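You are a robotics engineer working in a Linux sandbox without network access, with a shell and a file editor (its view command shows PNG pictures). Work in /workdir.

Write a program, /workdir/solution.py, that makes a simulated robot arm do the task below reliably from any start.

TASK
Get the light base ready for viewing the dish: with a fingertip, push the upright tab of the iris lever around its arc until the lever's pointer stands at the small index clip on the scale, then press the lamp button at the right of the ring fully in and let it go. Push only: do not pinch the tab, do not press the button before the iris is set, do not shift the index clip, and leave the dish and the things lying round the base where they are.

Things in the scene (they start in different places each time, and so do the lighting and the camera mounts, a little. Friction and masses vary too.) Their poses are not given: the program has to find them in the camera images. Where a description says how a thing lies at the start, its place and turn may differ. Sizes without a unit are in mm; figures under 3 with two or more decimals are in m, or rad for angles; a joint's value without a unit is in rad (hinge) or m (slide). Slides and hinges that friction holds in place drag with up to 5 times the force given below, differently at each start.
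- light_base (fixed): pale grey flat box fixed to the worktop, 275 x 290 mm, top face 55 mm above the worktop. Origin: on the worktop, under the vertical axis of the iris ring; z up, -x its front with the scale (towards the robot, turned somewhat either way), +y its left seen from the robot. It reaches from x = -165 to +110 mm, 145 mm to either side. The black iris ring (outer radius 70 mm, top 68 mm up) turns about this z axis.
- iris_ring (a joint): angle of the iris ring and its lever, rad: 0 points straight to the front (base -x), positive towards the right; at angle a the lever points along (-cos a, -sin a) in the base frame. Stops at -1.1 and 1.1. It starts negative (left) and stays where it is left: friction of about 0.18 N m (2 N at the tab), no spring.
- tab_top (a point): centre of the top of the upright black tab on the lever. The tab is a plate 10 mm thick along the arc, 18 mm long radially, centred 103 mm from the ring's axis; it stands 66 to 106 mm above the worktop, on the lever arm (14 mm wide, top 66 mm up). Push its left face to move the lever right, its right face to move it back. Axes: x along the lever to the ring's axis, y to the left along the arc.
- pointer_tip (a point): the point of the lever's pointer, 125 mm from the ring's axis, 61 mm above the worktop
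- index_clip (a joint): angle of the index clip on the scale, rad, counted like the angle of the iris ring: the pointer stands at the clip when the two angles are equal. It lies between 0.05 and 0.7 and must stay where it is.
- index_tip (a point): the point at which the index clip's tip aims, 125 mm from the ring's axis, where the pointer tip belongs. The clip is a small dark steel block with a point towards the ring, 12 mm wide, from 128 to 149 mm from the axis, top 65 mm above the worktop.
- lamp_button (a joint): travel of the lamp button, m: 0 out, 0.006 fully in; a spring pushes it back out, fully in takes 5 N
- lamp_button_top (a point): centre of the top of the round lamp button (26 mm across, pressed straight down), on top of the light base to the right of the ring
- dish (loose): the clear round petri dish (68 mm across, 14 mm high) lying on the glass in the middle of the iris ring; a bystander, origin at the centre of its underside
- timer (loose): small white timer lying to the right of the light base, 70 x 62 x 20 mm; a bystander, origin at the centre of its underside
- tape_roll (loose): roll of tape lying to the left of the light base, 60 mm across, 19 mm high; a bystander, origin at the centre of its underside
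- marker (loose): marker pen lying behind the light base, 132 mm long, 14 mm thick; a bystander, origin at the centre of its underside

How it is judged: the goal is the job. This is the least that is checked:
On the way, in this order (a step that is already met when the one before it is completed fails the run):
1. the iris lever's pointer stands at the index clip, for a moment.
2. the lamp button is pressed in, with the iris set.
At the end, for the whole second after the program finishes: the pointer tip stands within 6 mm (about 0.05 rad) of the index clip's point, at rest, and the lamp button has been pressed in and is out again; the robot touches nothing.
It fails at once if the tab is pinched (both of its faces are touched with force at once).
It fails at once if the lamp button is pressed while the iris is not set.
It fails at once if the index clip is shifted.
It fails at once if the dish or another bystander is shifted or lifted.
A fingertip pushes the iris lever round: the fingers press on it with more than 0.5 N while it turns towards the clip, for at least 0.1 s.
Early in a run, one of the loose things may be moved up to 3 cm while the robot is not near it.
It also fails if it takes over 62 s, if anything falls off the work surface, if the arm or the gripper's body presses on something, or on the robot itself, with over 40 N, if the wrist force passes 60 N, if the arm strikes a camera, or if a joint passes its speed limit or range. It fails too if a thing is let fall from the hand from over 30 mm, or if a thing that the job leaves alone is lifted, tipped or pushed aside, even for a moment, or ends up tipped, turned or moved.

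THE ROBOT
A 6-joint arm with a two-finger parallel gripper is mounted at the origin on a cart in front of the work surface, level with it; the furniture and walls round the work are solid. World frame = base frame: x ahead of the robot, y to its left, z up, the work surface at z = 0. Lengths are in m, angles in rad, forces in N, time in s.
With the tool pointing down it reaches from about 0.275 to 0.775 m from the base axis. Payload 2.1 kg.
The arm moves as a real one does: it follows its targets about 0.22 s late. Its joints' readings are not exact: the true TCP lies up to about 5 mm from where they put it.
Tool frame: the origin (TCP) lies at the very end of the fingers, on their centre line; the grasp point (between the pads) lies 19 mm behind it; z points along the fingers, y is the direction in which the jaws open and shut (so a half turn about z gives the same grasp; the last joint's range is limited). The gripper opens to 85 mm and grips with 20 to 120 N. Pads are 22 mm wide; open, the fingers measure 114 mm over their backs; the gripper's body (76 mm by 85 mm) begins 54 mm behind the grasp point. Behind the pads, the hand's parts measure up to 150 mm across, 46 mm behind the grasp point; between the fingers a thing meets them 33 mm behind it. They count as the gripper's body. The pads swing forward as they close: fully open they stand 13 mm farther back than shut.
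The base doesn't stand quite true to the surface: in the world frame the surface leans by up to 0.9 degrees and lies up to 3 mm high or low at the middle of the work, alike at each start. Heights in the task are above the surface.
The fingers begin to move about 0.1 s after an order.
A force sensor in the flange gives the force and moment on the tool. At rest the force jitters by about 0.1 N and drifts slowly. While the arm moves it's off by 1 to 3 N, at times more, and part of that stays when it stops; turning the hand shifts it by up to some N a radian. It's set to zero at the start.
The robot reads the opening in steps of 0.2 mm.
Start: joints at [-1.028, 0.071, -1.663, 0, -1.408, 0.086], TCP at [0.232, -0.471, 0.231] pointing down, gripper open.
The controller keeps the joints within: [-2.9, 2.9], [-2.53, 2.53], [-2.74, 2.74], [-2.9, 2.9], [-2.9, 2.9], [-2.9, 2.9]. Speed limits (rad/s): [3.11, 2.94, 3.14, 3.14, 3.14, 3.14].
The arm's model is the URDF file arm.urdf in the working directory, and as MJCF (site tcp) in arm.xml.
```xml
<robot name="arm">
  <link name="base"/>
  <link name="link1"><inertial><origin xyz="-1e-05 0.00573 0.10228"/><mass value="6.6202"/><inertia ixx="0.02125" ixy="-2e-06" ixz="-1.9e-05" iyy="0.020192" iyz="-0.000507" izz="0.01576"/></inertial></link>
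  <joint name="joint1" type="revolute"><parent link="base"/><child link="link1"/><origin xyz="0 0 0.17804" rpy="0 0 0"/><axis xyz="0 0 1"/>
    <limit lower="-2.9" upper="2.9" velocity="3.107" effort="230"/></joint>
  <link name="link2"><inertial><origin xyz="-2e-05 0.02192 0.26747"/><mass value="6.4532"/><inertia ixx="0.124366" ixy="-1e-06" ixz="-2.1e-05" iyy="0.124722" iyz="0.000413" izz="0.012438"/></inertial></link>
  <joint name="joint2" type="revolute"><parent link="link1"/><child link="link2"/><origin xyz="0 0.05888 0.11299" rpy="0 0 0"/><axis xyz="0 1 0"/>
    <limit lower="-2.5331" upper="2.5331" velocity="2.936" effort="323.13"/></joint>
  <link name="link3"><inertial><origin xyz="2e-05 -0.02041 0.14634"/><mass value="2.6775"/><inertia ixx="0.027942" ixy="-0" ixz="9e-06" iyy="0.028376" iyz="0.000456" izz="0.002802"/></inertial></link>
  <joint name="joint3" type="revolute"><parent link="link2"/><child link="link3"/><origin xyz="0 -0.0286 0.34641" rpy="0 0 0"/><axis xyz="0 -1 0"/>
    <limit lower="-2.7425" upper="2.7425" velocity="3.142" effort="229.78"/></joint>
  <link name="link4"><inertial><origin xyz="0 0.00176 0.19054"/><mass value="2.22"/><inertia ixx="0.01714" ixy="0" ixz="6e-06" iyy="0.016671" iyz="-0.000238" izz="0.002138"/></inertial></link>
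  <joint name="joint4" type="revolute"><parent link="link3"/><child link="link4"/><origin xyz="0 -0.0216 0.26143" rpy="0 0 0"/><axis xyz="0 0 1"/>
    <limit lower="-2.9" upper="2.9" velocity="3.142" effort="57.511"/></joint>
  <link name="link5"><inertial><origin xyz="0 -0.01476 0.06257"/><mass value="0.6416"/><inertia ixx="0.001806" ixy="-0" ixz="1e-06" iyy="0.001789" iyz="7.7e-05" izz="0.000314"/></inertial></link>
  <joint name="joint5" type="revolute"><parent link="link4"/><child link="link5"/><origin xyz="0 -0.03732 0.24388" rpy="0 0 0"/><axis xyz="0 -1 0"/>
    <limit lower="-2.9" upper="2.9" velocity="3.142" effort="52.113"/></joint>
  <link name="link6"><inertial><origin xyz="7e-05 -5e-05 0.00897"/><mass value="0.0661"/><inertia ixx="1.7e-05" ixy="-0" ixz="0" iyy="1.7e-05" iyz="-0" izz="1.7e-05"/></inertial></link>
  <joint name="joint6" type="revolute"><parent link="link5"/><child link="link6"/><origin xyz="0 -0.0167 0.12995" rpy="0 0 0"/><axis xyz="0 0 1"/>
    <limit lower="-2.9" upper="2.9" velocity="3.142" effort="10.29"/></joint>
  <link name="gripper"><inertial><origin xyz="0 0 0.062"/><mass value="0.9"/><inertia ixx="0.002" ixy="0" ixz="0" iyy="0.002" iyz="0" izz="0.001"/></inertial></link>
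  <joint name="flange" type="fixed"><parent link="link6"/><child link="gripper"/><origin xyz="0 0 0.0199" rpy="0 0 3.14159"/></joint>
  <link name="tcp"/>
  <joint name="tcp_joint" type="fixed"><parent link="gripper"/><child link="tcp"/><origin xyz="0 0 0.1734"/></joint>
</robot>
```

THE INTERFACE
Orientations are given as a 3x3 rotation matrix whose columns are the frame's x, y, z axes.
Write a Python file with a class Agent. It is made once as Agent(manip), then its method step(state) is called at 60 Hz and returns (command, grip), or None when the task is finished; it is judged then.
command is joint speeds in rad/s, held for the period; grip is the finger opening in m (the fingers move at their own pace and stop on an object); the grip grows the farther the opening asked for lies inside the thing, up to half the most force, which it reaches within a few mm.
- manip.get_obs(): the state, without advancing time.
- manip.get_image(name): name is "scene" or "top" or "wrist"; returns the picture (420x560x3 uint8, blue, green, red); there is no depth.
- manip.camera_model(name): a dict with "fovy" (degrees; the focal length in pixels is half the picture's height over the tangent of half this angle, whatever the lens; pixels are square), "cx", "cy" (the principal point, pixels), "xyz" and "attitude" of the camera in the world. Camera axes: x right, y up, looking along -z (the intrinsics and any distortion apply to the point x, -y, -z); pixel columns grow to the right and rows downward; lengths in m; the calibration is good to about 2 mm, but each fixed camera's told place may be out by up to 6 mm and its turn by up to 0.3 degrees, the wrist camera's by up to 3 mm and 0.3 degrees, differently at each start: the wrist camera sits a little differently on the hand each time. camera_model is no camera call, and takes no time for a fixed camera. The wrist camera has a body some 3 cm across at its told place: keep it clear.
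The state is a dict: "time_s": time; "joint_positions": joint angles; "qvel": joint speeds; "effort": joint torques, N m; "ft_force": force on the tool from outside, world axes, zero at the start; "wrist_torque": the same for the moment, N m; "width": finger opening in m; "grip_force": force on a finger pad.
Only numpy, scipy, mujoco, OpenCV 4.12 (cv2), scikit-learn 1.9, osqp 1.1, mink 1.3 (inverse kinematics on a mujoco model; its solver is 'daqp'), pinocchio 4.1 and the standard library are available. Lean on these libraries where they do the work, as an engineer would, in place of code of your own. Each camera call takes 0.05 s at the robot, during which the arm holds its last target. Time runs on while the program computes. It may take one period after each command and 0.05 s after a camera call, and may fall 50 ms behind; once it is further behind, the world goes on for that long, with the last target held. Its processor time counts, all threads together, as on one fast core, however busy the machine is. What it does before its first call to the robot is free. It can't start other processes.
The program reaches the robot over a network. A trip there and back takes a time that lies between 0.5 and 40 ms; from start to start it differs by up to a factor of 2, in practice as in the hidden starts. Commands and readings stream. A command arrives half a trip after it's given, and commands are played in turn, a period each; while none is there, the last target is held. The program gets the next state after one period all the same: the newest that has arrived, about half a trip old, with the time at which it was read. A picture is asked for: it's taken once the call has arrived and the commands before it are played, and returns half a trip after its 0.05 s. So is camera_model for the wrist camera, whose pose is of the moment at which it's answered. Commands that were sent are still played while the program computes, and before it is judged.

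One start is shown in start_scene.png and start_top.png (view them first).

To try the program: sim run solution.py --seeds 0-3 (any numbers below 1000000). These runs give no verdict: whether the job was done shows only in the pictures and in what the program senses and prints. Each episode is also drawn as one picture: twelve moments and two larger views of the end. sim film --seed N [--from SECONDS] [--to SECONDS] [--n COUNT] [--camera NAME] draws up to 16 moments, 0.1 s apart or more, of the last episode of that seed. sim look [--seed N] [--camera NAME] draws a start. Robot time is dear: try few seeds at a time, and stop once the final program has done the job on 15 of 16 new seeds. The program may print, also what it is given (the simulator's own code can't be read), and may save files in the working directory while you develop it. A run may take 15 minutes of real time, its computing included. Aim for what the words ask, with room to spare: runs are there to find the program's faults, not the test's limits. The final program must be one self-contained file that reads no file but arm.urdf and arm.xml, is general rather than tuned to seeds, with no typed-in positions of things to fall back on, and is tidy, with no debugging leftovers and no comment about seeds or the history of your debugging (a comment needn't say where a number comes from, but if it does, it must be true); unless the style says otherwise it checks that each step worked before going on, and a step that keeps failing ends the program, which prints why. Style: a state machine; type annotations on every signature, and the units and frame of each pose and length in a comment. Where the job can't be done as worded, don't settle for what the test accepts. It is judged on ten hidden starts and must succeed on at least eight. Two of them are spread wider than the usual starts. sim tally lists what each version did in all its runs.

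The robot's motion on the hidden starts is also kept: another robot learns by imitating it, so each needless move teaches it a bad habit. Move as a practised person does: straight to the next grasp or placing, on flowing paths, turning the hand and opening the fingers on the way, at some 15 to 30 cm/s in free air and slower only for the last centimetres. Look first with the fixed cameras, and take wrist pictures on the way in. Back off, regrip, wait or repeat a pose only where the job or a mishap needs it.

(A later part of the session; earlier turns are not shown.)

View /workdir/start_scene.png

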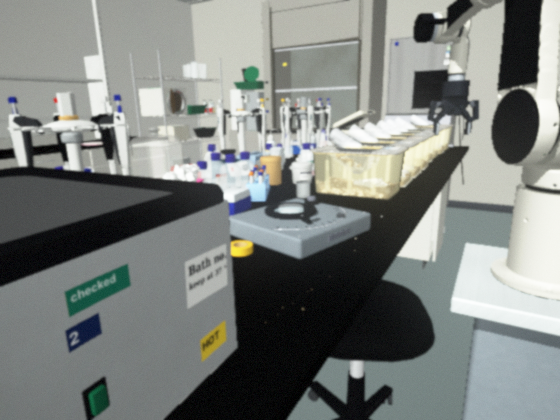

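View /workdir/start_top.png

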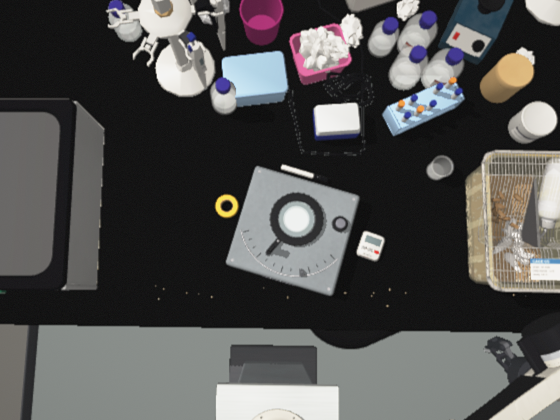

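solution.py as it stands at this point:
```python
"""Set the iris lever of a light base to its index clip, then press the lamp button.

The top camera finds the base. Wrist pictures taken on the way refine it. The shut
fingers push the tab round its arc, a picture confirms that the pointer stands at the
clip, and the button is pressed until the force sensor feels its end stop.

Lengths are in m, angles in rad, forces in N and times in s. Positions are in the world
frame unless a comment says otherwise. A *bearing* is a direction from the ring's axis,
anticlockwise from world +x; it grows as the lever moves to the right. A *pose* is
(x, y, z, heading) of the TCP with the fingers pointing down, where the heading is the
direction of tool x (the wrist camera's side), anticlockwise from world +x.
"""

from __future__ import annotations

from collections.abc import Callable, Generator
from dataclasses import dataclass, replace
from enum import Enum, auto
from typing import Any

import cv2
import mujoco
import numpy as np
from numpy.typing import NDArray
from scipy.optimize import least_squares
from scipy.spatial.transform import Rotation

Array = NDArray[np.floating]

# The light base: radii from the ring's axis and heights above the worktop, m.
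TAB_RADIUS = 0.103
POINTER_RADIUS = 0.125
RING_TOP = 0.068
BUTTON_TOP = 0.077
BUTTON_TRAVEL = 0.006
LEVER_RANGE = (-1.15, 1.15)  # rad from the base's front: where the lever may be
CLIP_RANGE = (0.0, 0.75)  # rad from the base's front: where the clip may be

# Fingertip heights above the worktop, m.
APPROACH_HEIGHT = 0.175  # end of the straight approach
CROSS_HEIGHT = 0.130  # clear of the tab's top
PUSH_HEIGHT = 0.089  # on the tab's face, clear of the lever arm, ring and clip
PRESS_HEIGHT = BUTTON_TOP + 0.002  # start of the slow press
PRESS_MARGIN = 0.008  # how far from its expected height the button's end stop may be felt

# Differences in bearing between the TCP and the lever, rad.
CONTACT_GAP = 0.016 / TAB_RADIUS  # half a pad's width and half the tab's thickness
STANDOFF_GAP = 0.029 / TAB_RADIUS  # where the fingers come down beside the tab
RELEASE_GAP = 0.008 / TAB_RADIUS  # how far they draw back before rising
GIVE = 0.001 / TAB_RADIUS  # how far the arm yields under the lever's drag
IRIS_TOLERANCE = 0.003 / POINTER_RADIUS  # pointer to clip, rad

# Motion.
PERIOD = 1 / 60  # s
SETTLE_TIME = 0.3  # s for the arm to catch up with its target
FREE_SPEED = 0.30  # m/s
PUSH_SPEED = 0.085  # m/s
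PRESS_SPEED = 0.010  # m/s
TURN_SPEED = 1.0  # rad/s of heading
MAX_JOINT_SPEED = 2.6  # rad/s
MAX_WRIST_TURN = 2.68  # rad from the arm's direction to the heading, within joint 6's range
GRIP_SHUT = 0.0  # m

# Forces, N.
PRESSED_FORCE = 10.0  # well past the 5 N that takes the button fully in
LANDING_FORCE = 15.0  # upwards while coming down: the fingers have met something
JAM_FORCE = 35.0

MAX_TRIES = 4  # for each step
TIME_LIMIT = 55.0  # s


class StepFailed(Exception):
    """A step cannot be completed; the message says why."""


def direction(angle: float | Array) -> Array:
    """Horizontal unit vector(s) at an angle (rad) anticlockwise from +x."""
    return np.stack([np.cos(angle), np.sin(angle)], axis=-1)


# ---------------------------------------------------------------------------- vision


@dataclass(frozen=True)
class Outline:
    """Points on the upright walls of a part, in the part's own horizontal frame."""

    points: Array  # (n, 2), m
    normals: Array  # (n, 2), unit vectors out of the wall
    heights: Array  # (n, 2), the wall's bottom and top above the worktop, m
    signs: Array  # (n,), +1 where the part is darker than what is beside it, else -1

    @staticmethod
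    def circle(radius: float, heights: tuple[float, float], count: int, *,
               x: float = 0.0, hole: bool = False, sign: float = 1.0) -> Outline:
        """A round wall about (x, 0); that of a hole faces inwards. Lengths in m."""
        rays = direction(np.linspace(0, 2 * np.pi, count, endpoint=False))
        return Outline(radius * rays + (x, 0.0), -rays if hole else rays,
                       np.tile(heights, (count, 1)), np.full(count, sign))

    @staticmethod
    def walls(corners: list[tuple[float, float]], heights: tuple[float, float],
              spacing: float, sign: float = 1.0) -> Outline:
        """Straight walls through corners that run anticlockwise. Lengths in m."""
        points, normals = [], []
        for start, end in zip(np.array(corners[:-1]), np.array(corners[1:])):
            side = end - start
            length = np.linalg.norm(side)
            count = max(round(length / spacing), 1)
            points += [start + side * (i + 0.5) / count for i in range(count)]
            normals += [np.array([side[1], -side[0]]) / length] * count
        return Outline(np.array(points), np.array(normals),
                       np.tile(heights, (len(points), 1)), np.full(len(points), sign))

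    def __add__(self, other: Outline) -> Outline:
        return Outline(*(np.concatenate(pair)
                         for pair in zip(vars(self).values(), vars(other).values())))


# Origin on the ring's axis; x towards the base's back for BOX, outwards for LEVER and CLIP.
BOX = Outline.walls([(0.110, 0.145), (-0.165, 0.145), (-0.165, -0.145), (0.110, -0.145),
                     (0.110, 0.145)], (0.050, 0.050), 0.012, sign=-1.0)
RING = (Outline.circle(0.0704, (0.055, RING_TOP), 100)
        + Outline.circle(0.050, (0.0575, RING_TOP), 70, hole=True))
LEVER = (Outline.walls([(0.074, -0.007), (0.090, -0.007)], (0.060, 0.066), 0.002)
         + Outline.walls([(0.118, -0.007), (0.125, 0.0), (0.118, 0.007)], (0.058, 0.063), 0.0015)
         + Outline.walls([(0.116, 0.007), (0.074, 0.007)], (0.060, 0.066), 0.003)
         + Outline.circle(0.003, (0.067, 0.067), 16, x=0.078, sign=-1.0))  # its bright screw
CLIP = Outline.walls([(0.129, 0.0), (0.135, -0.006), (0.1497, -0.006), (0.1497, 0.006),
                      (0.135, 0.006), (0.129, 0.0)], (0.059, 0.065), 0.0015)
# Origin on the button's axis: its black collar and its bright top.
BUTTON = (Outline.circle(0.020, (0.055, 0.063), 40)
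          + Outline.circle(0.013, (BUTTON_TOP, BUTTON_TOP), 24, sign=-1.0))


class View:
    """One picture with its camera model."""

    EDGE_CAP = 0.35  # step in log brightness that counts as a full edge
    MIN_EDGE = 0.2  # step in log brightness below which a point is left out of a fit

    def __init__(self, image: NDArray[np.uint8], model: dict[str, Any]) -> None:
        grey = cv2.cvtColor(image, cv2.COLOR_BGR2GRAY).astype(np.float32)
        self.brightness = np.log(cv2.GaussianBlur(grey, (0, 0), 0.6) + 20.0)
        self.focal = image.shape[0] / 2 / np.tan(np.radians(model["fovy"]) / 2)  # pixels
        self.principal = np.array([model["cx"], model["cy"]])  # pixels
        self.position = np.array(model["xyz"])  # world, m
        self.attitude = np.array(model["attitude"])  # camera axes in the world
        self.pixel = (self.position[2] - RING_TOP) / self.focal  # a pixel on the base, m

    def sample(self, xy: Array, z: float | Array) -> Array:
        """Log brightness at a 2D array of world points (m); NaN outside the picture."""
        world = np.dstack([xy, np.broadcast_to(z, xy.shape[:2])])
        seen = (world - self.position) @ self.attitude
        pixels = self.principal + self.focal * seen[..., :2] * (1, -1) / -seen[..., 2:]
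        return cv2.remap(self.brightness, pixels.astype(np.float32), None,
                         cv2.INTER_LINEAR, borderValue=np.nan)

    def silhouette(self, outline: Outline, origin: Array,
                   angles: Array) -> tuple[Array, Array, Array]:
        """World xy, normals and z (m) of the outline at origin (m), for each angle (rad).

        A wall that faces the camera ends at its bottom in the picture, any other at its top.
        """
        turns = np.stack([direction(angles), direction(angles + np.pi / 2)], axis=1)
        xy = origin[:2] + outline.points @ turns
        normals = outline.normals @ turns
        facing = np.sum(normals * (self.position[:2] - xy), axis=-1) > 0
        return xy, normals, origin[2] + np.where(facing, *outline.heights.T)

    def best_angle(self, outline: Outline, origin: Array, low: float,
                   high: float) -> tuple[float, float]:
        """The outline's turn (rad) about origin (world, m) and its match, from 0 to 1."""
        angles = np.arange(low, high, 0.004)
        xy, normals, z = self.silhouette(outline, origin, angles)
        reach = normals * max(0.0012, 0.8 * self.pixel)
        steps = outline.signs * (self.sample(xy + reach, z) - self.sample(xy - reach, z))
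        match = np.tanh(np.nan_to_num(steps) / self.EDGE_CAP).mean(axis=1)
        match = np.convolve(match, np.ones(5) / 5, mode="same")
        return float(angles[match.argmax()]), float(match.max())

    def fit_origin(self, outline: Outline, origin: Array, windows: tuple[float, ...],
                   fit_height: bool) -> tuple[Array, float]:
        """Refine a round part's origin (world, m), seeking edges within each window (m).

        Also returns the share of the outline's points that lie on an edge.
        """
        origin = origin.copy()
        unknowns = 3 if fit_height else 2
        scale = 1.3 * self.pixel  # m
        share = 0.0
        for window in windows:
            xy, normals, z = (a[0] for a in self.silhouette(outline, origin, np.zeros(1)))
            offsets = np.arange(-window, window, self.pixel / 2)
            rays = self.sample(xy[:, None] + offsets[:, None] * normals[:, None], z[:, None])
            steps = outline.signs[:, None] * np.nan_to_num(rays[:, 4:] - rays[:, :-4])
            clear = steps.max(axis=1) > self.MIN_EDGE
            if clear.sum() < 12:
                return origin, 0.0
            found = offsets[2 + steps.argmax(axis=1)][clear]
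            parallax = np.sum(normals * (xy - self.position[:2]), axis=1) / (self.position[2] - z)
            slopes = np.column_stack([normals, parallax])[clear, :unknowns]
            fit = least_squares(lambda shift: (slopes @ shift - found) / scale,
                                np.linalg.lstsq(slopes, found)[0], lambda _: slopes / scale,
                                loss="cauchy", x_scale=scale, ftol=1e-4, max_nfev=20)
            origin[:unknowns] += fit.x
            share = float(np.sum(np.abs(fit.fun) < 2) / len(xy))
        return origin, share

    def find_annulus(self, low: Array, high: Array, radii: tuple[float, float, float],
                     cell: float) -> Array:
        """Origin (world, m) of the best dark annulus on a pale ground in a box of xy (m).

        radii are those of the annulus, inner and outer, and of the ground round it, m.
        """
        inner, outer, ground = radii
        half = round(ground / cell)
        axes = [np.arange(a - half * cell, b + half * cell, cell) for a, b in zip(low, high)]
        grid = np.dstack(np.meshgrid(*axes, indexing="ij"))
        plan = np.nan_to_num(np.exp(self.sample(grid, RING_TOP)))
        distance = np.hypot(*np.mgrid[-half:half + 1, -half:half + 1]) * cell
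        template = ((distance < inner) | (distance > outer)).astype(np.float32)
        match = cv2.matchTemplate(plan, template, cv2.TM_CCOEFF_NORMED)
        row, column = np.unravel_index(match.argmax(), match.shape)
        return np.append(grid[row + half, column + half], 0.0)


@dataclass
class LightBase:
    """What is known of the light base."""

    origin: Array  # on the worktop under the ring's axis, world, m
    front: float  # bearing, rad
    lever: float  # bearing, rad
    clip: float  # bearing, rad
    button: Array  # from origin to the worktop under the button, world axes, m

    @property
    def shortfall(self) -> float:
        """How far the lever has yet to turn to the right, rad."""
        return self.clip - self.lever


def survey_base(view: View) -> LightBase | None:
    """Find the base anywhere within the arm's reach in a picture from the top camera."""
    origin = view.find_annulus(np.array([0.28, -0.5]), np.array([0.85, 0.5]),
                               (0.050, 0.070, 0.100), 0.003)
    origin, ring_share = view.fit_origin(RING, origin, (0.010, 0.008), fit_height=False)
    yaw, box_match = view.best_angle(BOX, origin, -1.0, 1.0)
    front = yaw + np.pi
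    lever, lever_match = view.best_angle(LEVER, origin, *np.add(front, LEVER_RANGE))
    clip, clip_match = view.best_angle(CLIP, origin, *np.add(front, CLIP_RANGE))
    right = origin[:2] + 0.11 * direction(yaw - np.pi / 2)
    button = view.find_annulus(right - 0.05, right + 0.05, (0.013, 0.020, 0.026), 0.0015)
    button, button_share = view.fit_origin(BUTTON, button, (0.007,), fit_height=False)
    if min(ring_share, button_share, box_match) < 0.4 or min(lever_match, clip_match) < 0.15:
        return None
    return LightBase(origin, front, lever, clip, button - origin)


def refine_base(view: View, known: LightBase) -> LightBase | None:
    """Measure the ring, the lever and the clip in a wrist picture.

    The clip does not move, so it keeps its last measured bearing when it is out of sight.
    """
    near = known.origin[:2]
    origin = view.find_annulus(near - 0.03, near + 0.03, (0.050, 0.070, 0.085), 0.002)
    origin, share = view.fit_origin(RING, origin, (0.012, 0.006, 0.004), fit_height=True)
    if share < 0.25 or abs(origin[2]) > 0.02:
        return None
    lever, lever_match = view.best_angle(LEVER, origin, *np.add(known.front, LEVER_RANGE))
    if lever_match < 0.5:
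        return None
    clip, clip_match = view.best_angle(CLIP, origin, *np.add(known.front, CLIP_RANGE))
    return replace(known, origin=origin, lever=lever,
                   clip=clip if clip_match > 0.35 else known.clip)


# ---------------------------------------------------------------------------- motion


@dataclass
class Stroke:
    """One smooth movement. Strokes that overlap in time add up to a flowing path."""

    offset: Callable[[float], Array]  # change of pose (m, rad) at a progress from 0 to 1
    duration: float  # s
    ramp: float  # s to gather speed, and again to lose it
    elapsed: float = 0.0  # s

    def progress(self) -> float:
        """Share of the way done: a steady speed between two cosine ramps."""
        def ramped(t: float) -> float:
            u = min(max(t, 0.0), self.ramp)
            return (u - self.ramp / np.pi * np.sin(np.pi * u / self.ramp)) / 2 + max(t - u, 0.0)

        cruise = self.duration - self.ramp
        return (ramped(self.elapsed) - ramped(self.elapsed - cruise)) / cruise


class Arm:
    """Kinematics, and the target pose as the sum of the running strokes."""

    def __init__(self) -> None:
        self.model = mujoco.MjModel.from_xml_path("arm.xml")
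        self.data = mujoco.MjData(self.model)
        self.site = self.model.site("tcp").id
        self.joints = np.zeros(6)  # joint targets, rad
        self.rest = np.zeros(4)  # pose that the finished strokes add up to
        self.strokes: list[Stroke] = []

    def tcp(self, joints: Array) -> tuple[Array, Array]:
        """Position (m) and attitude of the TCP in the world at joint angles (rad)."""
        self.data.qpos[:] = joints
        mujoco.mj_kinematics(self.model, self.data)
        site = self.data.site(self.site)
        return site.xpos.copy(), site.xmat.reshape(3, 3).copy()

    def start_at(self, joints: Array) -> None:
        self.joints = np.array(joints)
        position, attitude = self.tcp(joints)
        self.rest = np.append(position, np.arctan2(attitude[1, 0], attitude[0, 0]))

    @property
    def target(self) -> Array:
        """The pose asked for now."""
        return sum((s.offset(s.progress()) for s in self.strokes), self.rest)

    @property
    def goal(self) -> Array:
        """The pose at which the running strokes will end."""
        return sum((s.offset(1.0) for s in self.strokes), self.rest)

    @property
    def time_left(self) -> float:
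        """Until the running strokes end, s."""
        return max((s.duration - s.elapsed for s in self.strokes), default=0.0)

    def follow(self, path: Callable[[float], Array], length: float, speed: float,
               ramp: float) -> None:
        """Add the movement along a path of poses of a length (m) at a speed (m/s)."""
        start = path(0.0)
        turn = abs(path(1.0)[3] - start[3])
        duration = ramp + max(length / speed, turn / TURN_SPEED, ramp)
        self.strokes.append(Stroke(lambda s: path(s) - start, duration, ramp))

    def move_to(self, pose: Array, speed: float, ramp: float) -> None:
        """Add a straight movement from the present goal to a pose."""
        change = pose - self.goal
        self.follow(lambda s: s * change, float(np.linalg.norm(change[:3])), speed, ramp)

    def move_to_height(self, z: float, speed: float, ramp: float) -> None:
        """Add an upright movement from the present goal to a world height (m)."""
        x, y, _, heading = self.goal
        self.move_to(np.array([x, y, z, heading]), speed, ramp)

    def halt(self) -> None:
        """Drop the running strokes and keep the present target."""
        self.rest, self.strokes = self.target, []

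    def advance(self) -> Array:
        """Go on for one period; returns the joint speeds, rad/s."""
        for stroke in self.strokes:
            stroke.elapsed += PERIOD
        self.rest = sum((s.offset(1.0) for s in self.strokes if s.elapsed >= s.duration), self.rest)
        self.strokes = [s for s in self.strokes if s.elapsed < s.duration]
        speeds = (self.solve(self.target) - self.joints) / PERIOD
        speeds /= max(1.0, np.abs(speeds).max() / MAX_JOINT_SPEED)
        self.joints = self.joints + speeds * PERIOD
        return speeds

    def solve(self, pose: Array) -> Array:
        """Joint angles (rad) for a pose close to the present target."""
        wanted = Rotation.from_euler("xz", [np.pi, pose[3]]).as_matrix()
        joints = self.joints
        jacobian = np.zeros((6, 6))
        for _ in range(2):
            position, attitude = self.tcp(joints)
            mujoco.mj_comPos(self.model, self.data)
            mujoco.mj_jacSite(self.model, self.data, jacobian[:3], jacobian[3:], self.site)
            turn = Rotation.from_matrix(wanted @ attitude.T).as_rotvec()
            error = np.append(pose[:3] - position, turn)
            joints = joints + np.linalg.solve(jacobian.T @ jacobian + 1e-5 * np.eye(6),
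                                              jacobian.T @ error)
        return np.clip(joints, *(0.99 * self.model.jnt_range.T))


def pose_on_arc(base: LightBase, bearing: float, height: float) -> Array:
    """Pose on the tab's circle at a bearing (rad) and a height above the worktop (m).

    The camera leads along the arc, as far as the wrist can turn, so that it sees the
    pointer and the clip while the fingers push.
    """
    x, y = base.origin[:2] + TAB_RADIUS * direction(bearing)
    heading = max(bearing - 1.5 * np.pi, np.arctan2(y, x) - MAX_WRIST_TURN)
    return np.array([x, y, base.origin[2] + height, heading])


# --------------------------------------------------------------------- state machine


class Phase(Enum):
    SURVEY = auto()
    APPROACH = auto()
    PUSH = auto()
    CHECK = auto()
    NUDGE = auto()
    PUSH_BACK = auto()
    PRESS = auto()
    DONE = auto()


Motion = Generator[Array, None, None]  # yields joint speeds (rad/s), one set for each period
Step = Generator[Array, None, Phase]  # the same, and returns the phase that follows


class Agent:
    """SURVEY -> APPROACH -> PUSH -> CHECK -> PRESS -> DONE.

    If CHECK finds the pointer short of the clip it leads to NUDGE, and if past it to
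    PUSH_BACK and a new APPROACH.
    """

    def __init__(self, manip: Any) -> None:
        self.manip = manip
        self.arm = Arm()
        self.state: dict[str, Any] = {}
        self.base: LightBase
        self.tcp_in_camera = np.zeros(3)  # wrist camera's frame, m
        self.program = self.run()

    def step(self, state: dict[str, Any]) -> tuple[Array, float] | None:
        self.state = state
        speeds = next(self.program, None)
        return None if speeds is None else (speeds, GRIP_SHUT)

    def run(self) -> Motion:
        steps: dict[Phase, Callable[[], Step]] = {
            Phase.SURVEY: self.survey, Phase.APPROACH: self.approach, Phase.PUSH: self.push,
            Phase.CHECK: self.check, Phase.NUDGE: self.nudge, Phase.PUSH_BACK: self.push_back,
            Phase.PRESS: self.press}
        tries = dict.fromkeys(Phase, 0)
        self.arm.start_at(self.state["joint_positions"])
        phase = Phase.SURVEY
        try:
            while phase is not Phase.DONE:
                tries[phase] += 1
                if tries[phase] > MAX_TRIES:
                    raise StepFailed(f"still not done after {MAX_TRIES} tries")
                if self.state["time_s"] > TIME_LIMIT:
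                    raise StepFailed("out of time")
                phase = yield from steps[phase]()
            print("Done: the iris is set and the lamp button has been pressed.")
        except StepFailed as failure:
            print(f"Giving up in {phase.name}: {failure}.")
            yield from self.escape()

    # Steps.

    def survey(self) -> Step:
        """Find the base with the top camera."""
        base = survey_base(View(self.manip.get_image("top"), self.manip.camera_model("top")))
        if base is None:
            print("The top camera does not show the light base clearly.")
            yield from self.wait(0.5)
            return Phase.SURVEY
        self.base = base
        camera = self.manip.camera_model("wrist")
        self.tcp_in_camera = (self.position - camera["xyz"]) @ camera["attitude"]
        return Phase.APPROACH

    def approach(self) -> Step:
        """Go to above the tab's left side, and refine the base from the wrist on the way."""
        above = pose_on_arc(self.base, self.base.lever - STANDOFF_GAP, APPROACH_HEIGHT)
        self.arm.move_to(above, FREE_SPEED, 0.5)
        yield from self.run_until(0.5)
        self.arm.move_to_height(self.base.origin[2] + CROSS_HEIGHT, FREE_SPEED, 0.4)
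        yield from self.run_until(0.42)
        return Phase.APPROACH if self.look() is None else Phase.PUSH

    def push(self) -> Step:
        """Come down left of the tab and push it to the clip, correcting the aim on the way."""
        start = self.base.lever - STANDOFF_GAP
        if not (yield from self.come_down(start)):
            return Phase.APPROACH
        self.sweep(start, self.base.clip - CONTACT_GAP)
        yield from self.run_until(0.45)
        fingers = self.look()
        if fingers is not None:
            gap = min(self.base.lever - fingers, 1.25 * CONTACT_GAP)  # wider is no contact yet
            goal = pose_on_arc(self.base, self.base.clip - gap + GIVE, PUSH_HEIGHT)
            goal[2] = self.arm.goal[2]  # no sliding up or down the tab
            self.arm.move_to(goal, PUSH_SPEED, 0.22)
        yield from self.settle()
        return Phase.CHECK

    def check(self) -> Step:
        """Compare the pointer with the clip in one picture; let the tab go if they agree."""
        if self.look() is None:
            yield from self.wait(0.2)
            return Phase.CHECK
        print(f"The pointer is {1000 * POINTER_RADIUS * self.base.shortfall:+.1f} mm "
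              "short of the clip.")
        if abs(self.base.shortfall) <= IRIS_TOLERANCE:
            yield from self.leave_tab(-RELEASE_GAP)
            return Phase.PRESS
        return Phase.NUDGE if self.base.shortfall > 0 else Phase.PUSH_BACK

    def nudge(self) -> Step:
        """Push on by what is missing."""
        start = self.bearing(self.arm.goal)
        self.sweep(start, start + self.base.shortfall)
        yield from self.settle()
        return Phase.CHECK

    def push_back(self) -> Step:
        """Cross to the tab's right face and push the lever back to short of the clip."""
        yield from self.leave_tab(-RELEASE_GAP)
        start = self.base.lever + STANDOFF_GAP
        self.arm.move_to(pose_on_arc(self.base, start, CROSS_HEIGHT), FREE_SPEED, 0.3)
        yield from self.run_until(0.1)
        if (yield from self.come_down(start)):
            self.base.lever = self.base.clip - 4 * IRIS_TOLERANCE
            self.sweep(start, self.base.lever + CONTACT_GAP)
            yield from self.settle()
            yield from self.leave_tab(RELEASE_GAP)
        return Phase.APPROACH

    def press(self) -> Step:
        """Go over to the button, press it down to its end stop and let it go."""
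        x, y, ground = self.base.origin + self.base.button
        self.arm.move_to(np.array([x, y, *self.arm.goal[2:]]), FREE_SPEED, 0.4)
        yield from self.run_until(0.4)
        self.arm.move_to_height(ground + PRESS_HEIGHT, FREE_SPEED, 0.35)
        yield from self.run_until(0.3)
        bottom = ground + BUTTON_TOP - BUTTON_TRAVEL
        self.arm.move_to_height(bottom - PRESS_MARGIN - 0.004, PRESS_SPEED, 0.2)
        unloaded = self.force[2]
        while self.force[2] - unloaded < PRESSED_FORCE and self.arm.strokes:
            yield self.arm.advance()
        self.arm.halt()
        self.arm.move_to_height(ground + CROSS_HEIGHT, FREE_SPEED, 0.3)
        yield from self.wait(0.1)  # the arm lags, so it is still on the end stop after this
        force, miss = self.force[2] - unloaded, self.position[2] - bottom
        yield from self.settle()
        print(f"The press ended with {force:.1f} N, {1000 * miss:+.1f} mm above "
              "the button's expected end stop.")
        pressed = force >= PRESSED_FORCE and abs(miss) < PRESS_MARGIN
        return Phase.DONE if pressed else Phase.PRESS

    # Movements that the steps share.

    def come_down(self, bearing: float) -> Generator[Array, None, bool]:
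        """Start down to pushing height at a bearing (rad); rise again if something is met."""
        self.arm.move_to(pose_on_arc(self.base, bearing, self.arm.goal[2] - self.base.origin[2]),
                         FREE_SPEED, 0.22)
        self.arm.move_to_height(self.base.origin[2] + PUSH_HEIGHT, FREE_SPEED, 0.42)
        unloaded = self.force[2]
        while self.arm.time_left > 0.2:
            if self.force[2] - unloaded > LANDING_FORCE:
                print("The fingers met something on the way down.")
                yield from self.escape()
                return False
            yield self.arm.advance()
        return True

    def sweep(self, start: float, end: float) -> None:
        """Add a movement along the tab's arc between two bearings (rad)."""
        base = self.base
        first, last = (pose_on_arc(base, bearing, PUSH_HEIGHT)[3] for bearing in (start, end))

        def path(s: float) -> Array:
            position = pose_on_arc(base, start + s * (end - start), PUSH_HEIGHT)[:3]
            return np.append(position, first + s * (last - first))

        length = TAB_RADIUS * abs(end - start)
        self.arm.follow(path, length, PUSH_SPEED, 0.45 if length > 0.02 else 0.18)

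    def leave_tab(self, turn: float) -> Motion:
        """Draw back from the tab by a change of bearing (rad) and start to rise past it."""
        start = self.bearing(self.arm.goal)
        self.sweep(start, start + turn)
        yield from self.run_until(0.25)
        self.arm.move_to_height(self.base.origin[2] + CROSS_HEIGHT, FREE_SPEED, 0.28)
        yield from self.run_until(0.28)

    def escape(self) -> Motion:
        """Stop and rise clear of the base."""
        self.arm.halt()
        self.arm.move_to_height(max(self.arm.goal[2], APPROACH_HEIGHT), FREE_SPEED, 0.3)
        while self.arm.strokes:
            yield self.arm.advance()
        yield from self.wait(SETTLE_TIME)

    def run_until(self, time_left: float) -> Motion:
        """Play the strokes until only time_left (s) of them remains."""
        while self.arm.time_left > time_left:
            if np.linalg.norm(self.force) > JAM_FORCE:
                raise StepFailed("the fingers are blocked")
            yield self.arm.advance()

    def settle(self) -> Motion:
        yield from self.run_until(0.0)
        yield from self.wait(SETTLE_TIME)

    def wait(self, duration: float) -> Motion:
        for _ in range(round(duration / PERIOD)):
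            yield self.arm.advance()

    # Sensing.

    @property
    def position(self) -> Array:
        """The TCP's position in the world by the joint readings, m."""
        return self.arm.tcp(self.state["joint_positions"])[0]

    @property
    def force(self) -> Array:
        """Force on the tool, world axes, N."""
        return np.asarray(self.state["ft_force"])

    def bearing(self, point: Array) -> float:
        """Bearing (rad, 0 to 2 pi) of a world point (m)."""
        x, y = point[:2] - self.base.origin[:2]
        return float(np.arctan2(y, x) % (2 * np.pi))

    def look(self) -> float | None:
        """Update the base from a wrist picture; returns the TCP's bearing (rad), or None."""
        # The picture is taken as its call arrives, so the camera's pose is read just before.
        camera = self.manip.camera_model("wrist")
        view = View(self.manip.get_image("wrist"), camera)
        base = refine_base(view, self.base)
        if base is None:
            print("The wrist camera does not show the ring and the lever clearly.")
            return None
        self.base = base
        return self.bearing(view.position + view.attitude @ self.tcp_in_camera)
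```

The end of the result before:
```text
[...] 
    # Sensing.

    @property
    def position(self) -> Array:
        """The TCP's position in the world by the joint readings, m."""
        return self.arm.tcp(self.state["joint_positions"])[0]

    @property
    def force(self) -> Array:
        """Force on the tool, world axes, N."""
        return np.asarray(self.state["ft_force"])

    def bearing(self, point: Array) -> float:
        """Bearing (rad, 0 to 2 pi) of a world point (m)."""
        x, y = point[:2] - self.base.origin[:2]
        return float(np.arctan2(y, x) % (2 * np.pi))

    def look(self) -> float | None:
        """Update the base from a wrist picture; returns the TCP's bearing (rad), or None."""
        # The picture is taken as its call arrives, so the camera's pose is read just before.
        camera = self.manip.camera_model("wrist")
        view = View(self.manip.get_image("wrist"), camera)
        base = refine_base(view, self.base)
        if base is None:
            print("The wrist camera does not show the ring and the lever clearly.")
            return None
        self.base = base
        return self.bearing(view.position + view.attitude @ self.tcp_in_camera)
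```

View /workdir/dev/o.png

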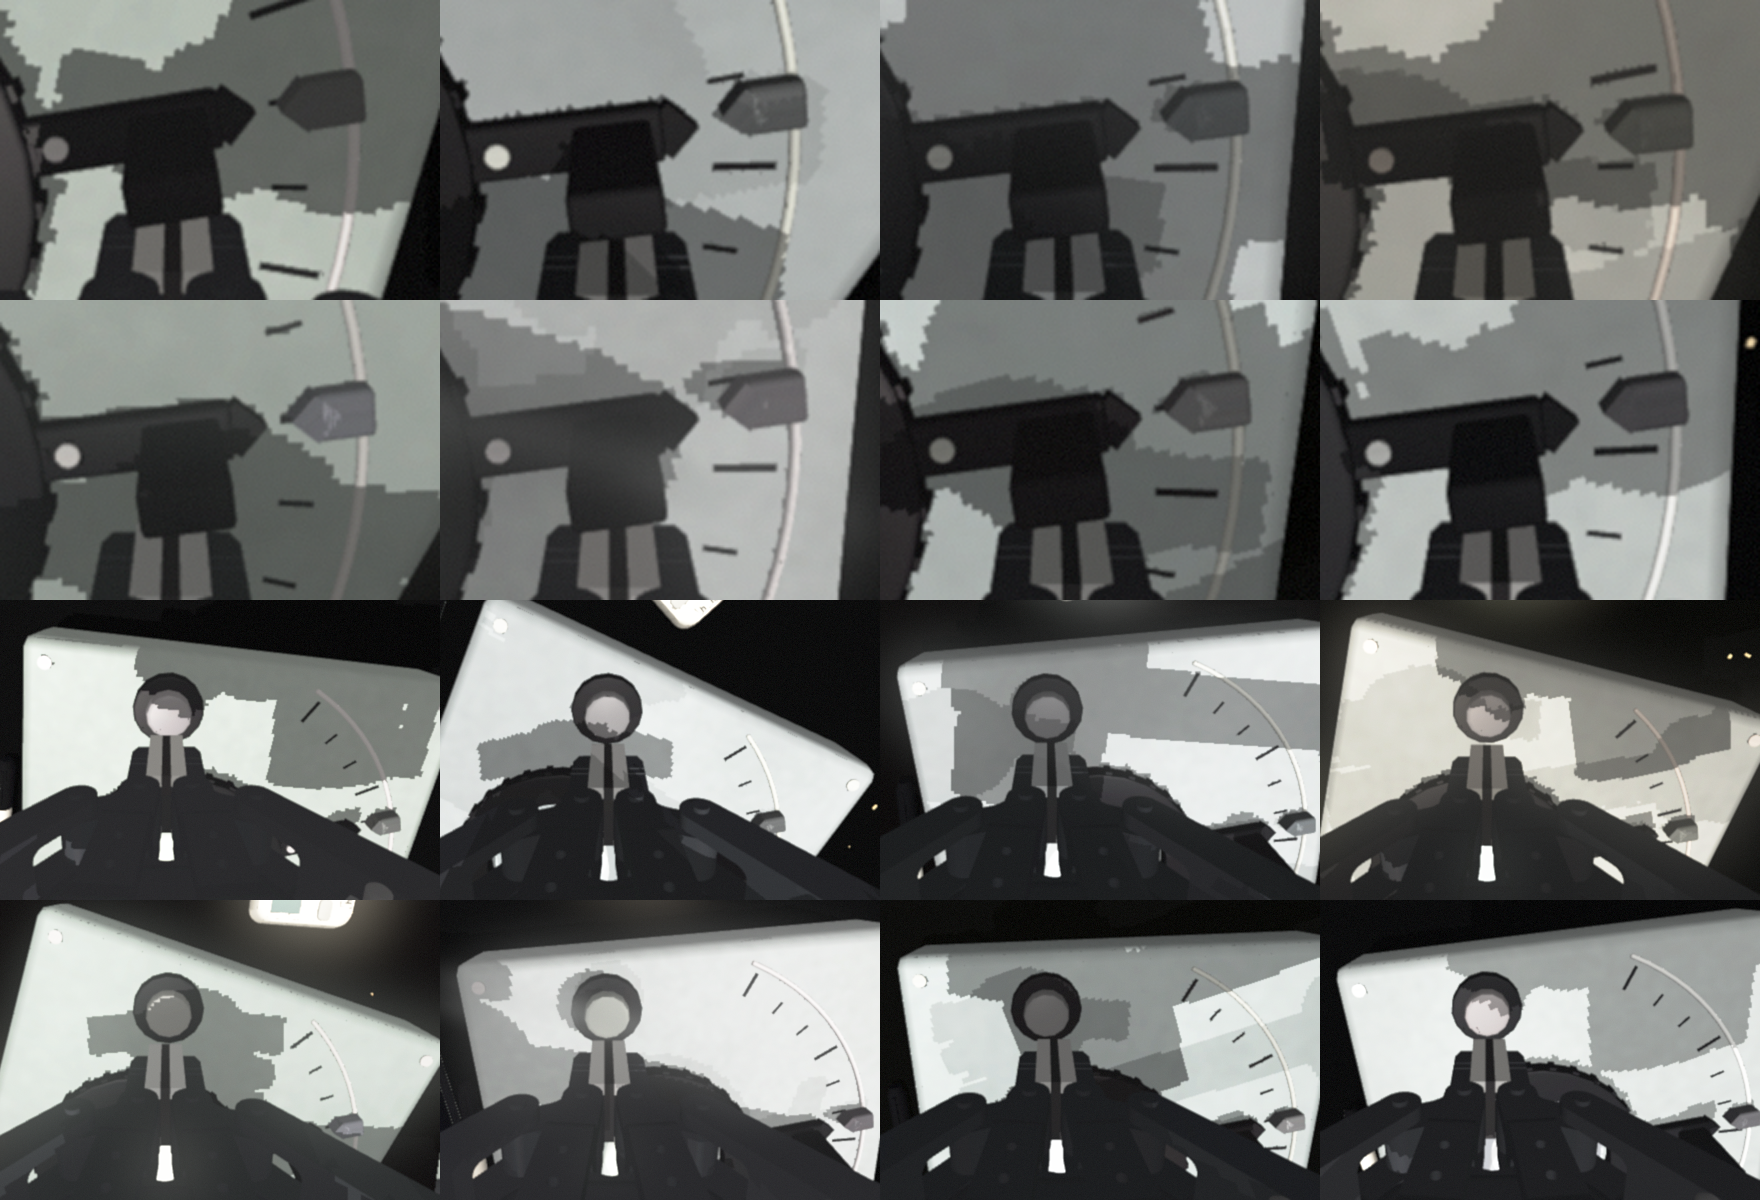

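```bash
cd /workdir; python - <<'E'
s=open('solution.py').read()
def rep(a,b):
    global s
    assert s.count(a)==1,a
    s=s.replace(a,b)
rep("GIVE = 0.001 /","GIVE = 0.0017 /"); rep("BUTTON_TOP = 0.077","BUTTON_TOP = 0.078")
rep("LANDING_FORCE = 15.0  # upwards while coming down: the fingers have met something\nJAM_FORCE = 35.0","JAM_FORCE = 35.0  # far more than the lever's drag")
a=s.index("    def come_down"); b=s.index("    def sweep")
s=s[:a]+'''    def come_down(self, bearing: float) -> Motion:
        """Line up over a bearing (rad) on the tab's arc and start down to pushing height."""
        x, y, z, heading = pose_on_arc(self.base, bearing, PUSH_HEIGHT)
        self.arm.move_to(np.array([x, y, self.arm.goal[2], heading]), FREE_SPEED, 0.22)
        self.arm.move_to_height(z, FREE_SPEED, 0.42)
        yield from self.run_until(0.2)

'''+s[b:]
rep('''        if not (yield from self.come_down(start)):
            return Phase.APPROACH
''','''        yield from self.come_down(start)
''')
rep('''        if (yield from self.come_down(start)):
            self.base.lever = self.base.clip - 4 * IRIS_TOLERANCE
            self.sweep(start, self.base.lever + CONTACT_GAP)
            yield from self.settle()
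            yield from self.leave_tab(RELEASE_GAP)
''','''        yield from self.come_down(start)
        self.base.lever = self.base.clip - 4 * IRIS_TOLERANCE
        self.sweep(start, self.base.lever + CONTACT_GAP)
        yield from self.settle()
        yield from self.leave_tab(RELEASE_GAP)
''')
rep('''            fit = least_squares(lambda shift: (slopes @ shift - found) / scale,
                                np.linalg.lstsq(slopes, found)[0], lambda _: slopes / scale,
                                loss="cauchy", x_scale=scale, ftol=1e-4, max_nfev=20)
            origin[:unknowns] += fit.x
            share = float(np.sum(np.abs(fit.fun) < 2) / len(xy))
''','''            shift = robust_solve(slopes, found, scale)
            origin[:unknowns] += shift
            share = float(np.sum(np.abs(slopes @ shift - found) < 2 * scale) / len(xy))
''')
rep('''@dataclass(frozen=True)
class Outline''','''def robust_solve(matrix: Array, values: Array, scale: float) -> Array:
    """Solve matrix @ x = values (m), discounting rows that miss by more than scale (m)."""
    def residuals(x: Array) -> Array:
        return (matrix @ x - values) / scale

    def jacobian(_: Array) -> Array:
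        return matrix / scale

    return least_squares(residuals, np.linalg.lstsq(matrix, values)[0], jacobian,
                         loss="cauchy", x_scale=scale, ftol=1e-4, max_nfev=20).x


@dataclass(frozen=True)
class Outline''')
rep("    offset: Callable[[float], Array]  # change of pose (m, rad) at a progress from 0 to 1","    path: Callable[[float], Array]  # pose (m, rad) at a progress from 0 to 1")
rep('''    def progress(self) -> float:''','''    def offset(self, progress: float) -> Array:
        """Change of pose (m, rad) since the stroke's start."""
        return self.path(progress) - self.path(0.0)

    def progress(self) -> float:''')
rep('''        start = path(0.0)
        turn = abs(path(1.0)[3] - start[3])''','''        turn = abs(path(1.0)[3] - path(0.0)[3])''')
rep("Stroke(lambda s: path(s) - start, duration","Stroke(path, duration")
rep('''        self.follow(lambda s: s * change, float''','''
        def path(s: float) -> Array:
            return s * change

        self.follow(path, float''')
rep("its match, from 0 to 1.","its match, 1 at best.")
rep('''    def start_at(self, joints: Array) -> None:
''','''    def start_at(self, joints: Array) -> None:
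        """Take the present joint angles (rad) as the first target."""
''')
rep('''    def settle(self) -> Motion:
''','''    def settle(self) -> Motion:
        """Finish the strokes and let the arm catch up."""
''')
rep('''    def wait(self, duration: float) -> Motion:
''','''    def wait(self, duration: float) -> Motion:
        """Let a time (s) pass while any strokes play on."""
''')
rep('''    def run(self) -> Motion:
''','''    def run(self) -> Motion:
        """Go from phase to phase until the job is done or a step keeps failing."""
''')
rep('''Add the movement along a path of poses of a length (m) at a speed (m/s).''','''Add a movement along a path of poses, with its length (m), speed (m/s) and ramp (s).''')
rep('''is {1000 * POINTER_RADIUS * self.base.shortfall:+.1f} mm "
              "short of the clip.")''','''is {1000 * POINTER_RADIUS * abs(self.base.shortfall):.1f} mm "
              f"{'short of' if self.base.shortfall > 0 else 'past'} the clip.")''')
rep('''{1000 * miss:+.1f} mm above "''','''{1000 * miss:+.1f} mm from "''')
open('solution.py','w').write(s)
E
grep -n lambda solution.py; awk 'length>100' solution.py; sim run solution.py --seeds 2000-2007 | grep -v -e printed -e drawn
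```

```text
seed 2000: ran (9.89 s)
  peaks (forces smoothed over 0.04 s; joint_speed as a share of its limit): {'wrist_N': 18.93, 'joint_speed': 0.38}
    The pointer is 0.3 mm past the clip.
    The press ended with 16.6 N, +1.0 mm from the button's expected end stop.
    Done: the iris is set and the lamp button has been pressed.
seed 2001: ran (9.58 s)
  peaks (forces smoothed over 0.04 s; joint_speed as a share of its limit): {'wrist_N': 18.38, 'joint_speed': 0.39}
    The pointer is 1.3 mm past the clip.
    The press ended with 15.1 N, +1.8 mm from the button's expected end stop.
    Done: the iris is set and the lamp button has been pressed.
seed 2002: ran (10.14 s)
  peaks (forces smoothed over 0.04 s; joint_speed as a share of its limit): {'wrist_N': 22.17, 'joint_speed': 0.39}
    The pointer is 0.8 mm past the clip.
    The press ended with 19.4 N, -0.9 mm from the button's expected end stop.
    Done: the iris is set and the lamp button has been pressed.
seed 2003: ran (9.67 s)
  peaks (forces smoothed over 0.04 s; joint_speed as a share of its limit): {'wrist_N': 18.73, 'joint_speed': 0.33}
    The pointer is 0.3 mm past the clip.
    The press ended with 18.1 N, +3.7 mm from the button's expected end stop.
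    Done: the iris is set and the lamp button has been pressed.
seed 2004: ran (9.43 s)
  peaks (forces smoothed over 0.04 s; joint_speed as a share of its limit): {'wrist_N': 21.16, 'joint_speed': 0.37}
    The pointer is 0.3 mm past the clip.
    The press ended with 18.3 N, +3.7 mm from the button's expected end stop.
    Done: the iris is set and the lamp button has been pressed.
seed 2005: ran (10.11 s)
  peaks (forces smoothed over 0.04 s; joint_speed as a share of its limit): {'wrist_N': 21.37, 'joint_speed': 0.48}
    The pointer is 1.7 mm short of the clip.
    The press ended with 19.0 N, +1.9 mm from the button's expected end stop.
    Done: the iris is set and the lamp button has been pressed.
seed 2006: ran (10.49 s)
  peaks (forces smoothed over 0.04 s; joint_speed as a share of its limit): {'wrist_N': 18.37, 'joint_speed': 0.41}
    The pointer is 0.8 mm past the clip.
    The press ended with 17.3 N, +1.2 mm from the button's expected end stop.
    Done: the iris is set and the lamp button has been pressed.
seed 2007: ran (9.94 s)
  peaks (forces smoothed over 0.04 s; joint_speed as a share of its limit): {'wrist_N': 21.25, 'joint_speed': 0.47}
    The pointer is 0.2 mm short of the clip.
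    The press ended with 18.8 N, +1.8 mm from the button's expected end stop.
    Done: the iris is set and the lamp button has been pressed.
8 run
```

```bash
cd /workdir; sim run solution.py --seeds 2008-2015 | grep -v -e printed -e drawn; python - <<'E'
import cv2,glob,numpy as np
O=[]
for s in range(2000,2016):
    im=cv2.imread(glob.glob(f'pics/film_*_{s}.png')[0]); O.append(cv2.resize(im[675:],(720,270),interpolation=cv2.INTER_AREA))
O+=[O[0]*0]*2
cv2.imwrite('dev/o.png',np.vstack([np.hstack(O[i:i+3]) for i in range(0,18,3)]))
E
sim tally
```

View /workdir/dev/o.png

```text
seed 2008: ran (11.2 s)
  peaks (forces smoothed over 0.04 s; joint_speed as a share of its limit): {'wrist_N': 19.53, 'joint_speed': 0.35}
    The pointer is 0.7 mm short of the clip.
    The press ended with 18.0 N, -0.8 mm from the button's expected end stop.
    Done: the iris is set and the lamp button has been pressed.
seed 2009: ran (10.21 s)
  peaks (forces smoothed over 0.04 s; joint_speed as a share of its limit): {'wrist_N': 19.61, 'joint_speed': 0.4}
    The pointer is 0.3 mm past the clip.
    The press ended with 17.9 N, +0.3 mm from the button's expected end stop.
    Done: the iris is set and the lamp button has been pressed.
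seed 2010: ran (9.97 s)
  peaks (forces smoothed over 0.04 s; joint_speed as a share of its limit): {'wrist_N': 21.37, 'joint_speed': 0.39}
    The pointer is 0.2 mm short of the clip.
    The press ended with 19.8 N, +1.3 mm from the button's expected end stop.
    Done: the iris is set and the lamp button has been pressed.
seed 2011: ran (9.37 s)
  peaks (forces smoothed over 0.04 s; joint_speed as a share of its limit): {'wrist_N': 18.53, 'joint_speed': 0.49}
    The pointer is 0.2 mm short of the clip.
    The press ended with 18.2 N, +1.5 mm from the button's expected end stop.
    Done: the iris is set and the lamp button has been pressed.
seed 2012: ran (9.99 s)
  peaks (forces smoothed over 0.04 s; joint_speed as a share of its limit): {'wrist_N': 19.27, 'joint_speed': 0.48}
    The pointer is 1.8 mm past the clip.
    The press ended with 17.0 N, -2.0 mm from the button's expected end stop.
    Done: the iris is set and the lamp button has been pressed.
seed 2013: ran (9.51 s)
  peaks (forces smoothed over 0.04 s; joint_speed as a share of its limit): {'wrist_N': 20.79, 'joint_speed': 0.4}
    The pointer is 1.2 mm short of the clip.
    The press ended with 17.8 N, +2.7 mm from the button's expected end stop.
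    Done: the iris is set and the lamp button has been pressed.
seed 2014: ran (10.02 s)
  peaks (forces smoothed over 0.04 s; joint_speed as a share of its limit): {'wrist_N': 23.65, 'joint_speed': 0.35}
    The pointer is 1.2 mm short of the clip.
    The press ended with 20.8 N, +5.8 mm from the button's expected end stop.
    Done: the iris is set and the lamp button has been pressed.
seed 2015: ran (9.46 s)
  peaks (forces smoothed over 0.04 s; joint_speed as a share of its limit): {'wrist_N': 17.79, 'joint_speed': 0.5}
    The pointer is 0.3 mm past the clip.
    The press ended with 15.6 N, +0.5 mm from the button's expected end stop.
    Done: the iris is set and the lamp button has been pressed.
8 run
version 1, dev/probe0.py: 2 runs, on seeds 0-1; peak wrist force 0 N, highest fall 0 mm, largest shift of a thing to be left alone 0 mm
version 2, dev/probe1.py: 1 runs, on seeds 1; peak wrist force 12 N, highest fall 0 mm, largest shift of a thing to be left alone 0 mm
version 3, dev/run.py: 2 runs, on seeds 1,20; peak wrist force 28 N, highest fall 0 mm, largest shift of a thing to be left alone 0 mm
version 4, dev/run.py: 4 runs, on seeds 12,21,25-26; peak wrist force 23 N, highest fall 0 mm, largest shift of a thing to be left alone 0 mm
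version 5, dev/run.py: 8 runs, on seeds 100-107; peak wrist force 24 N, highest fall 0 mm, largest shift of a thing to be left alone 0 mm
version 6, solution.py as it stands: 16 runs, on seeds 2000-2015; peak wrist force 24 N, highest fall 0 mm, largest shift of a thing to be left alone 0 mm
```

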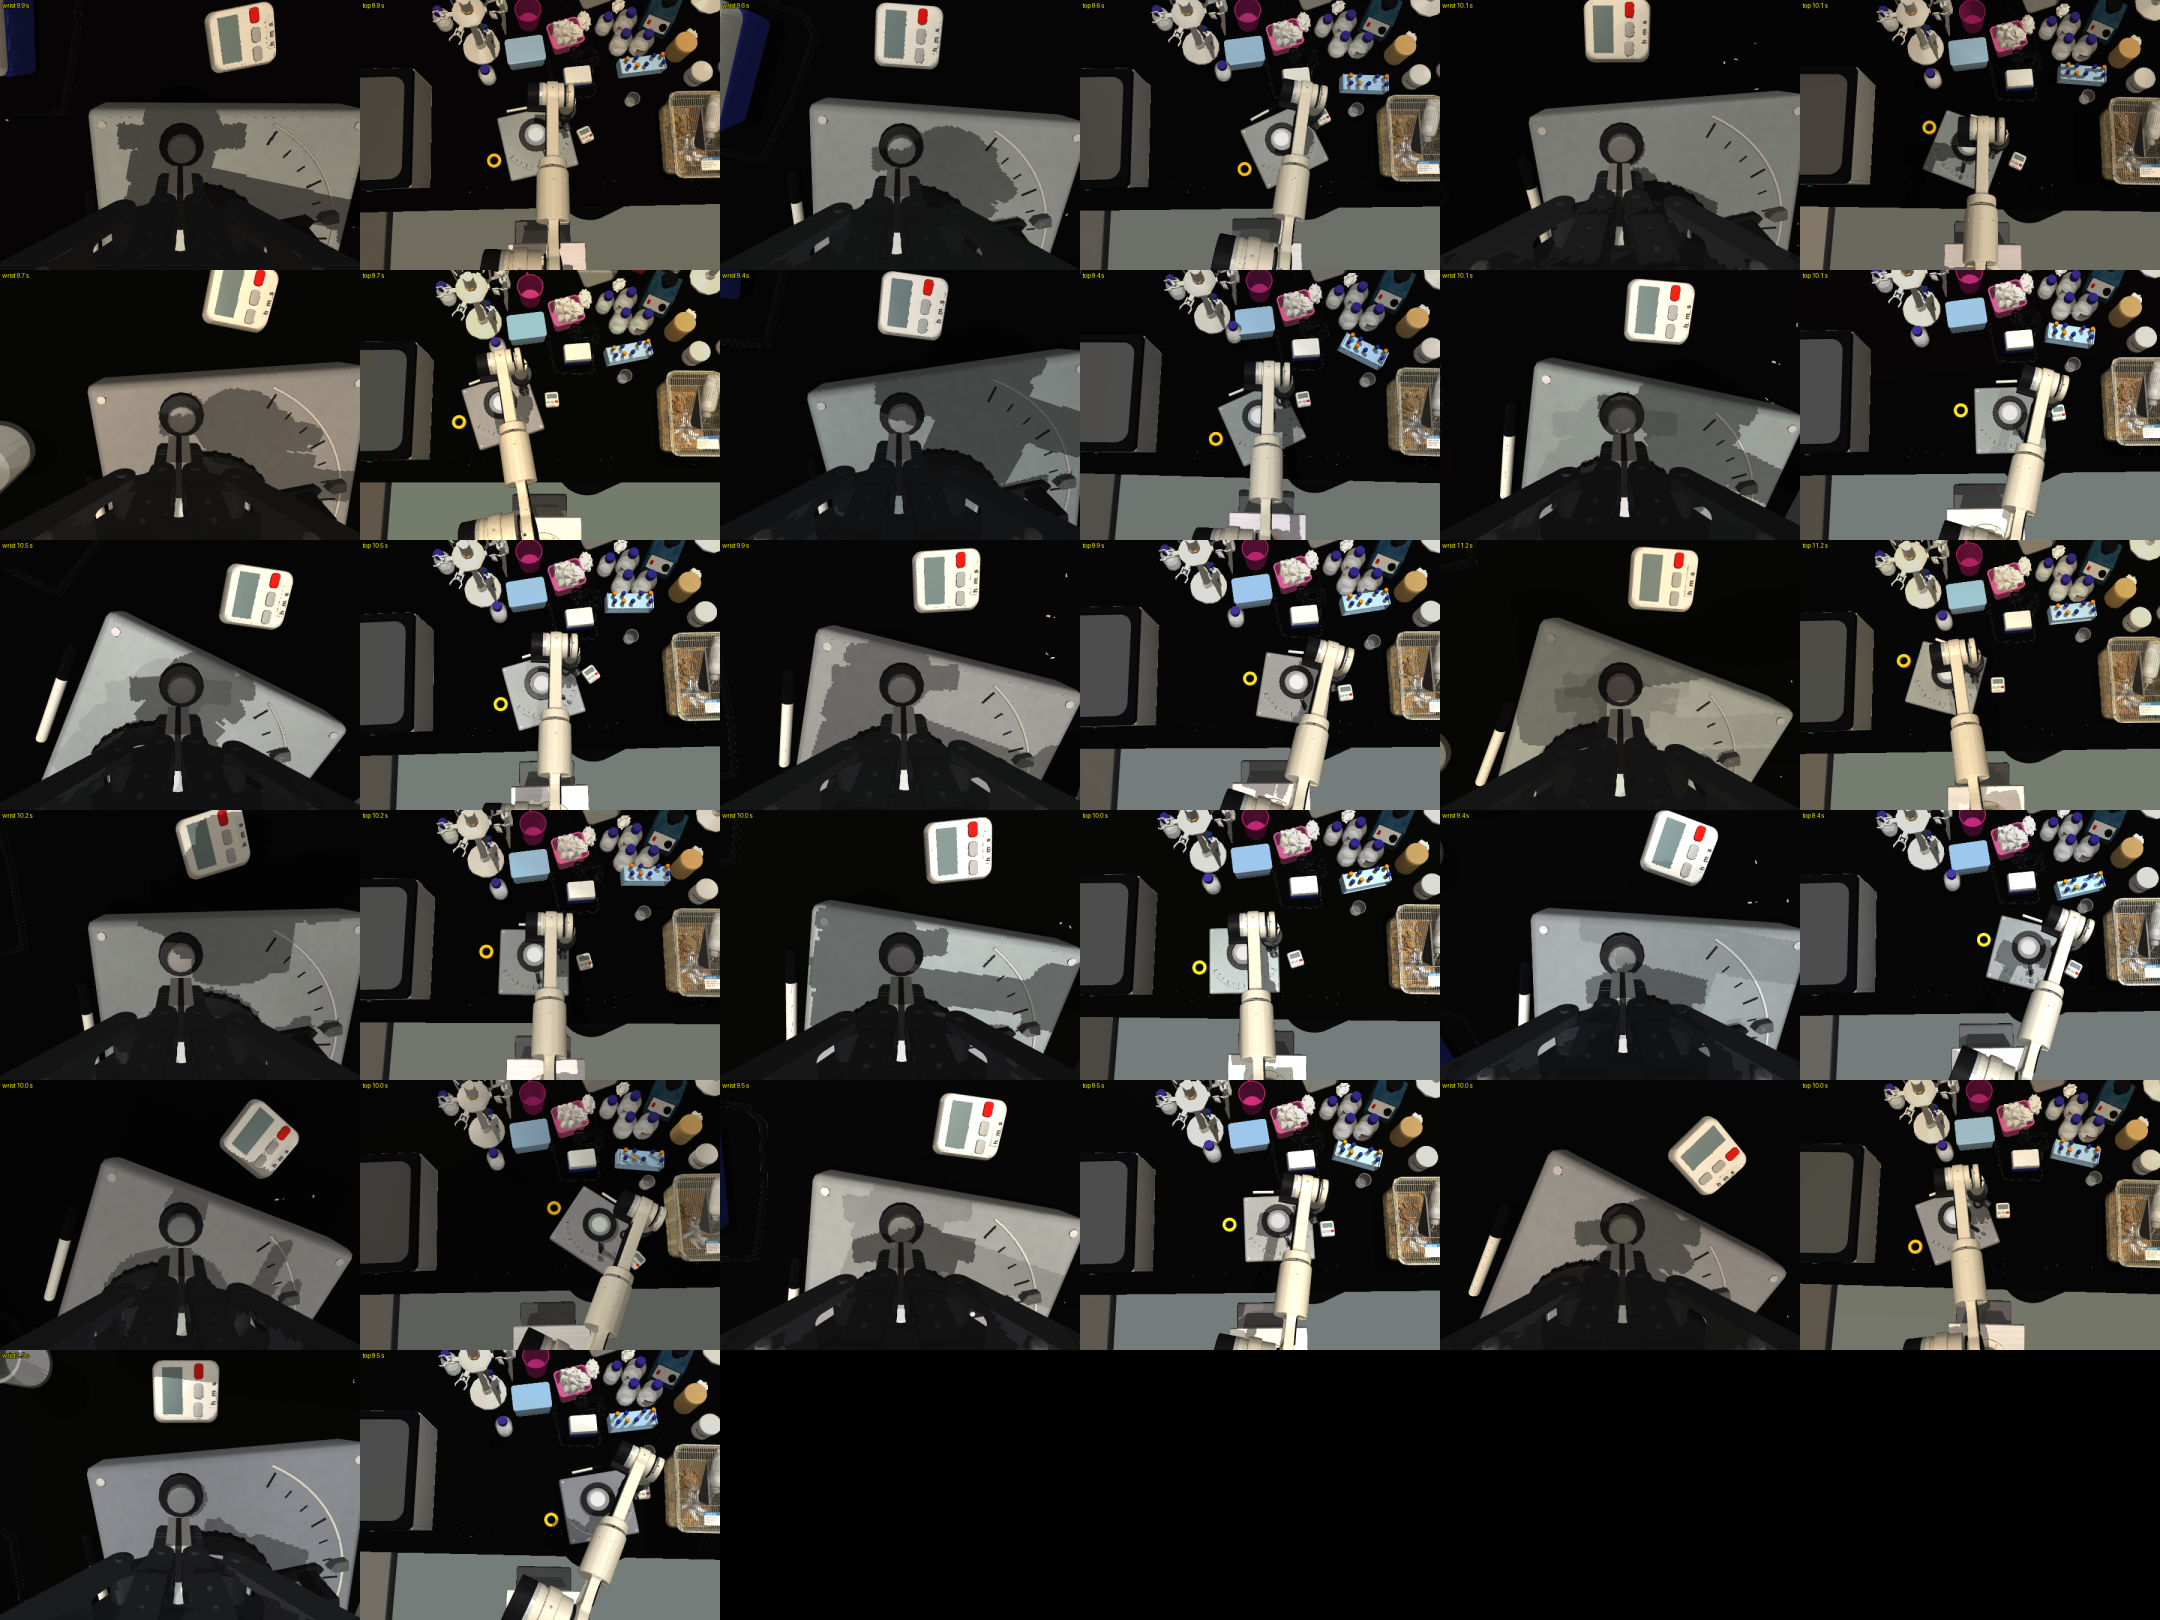

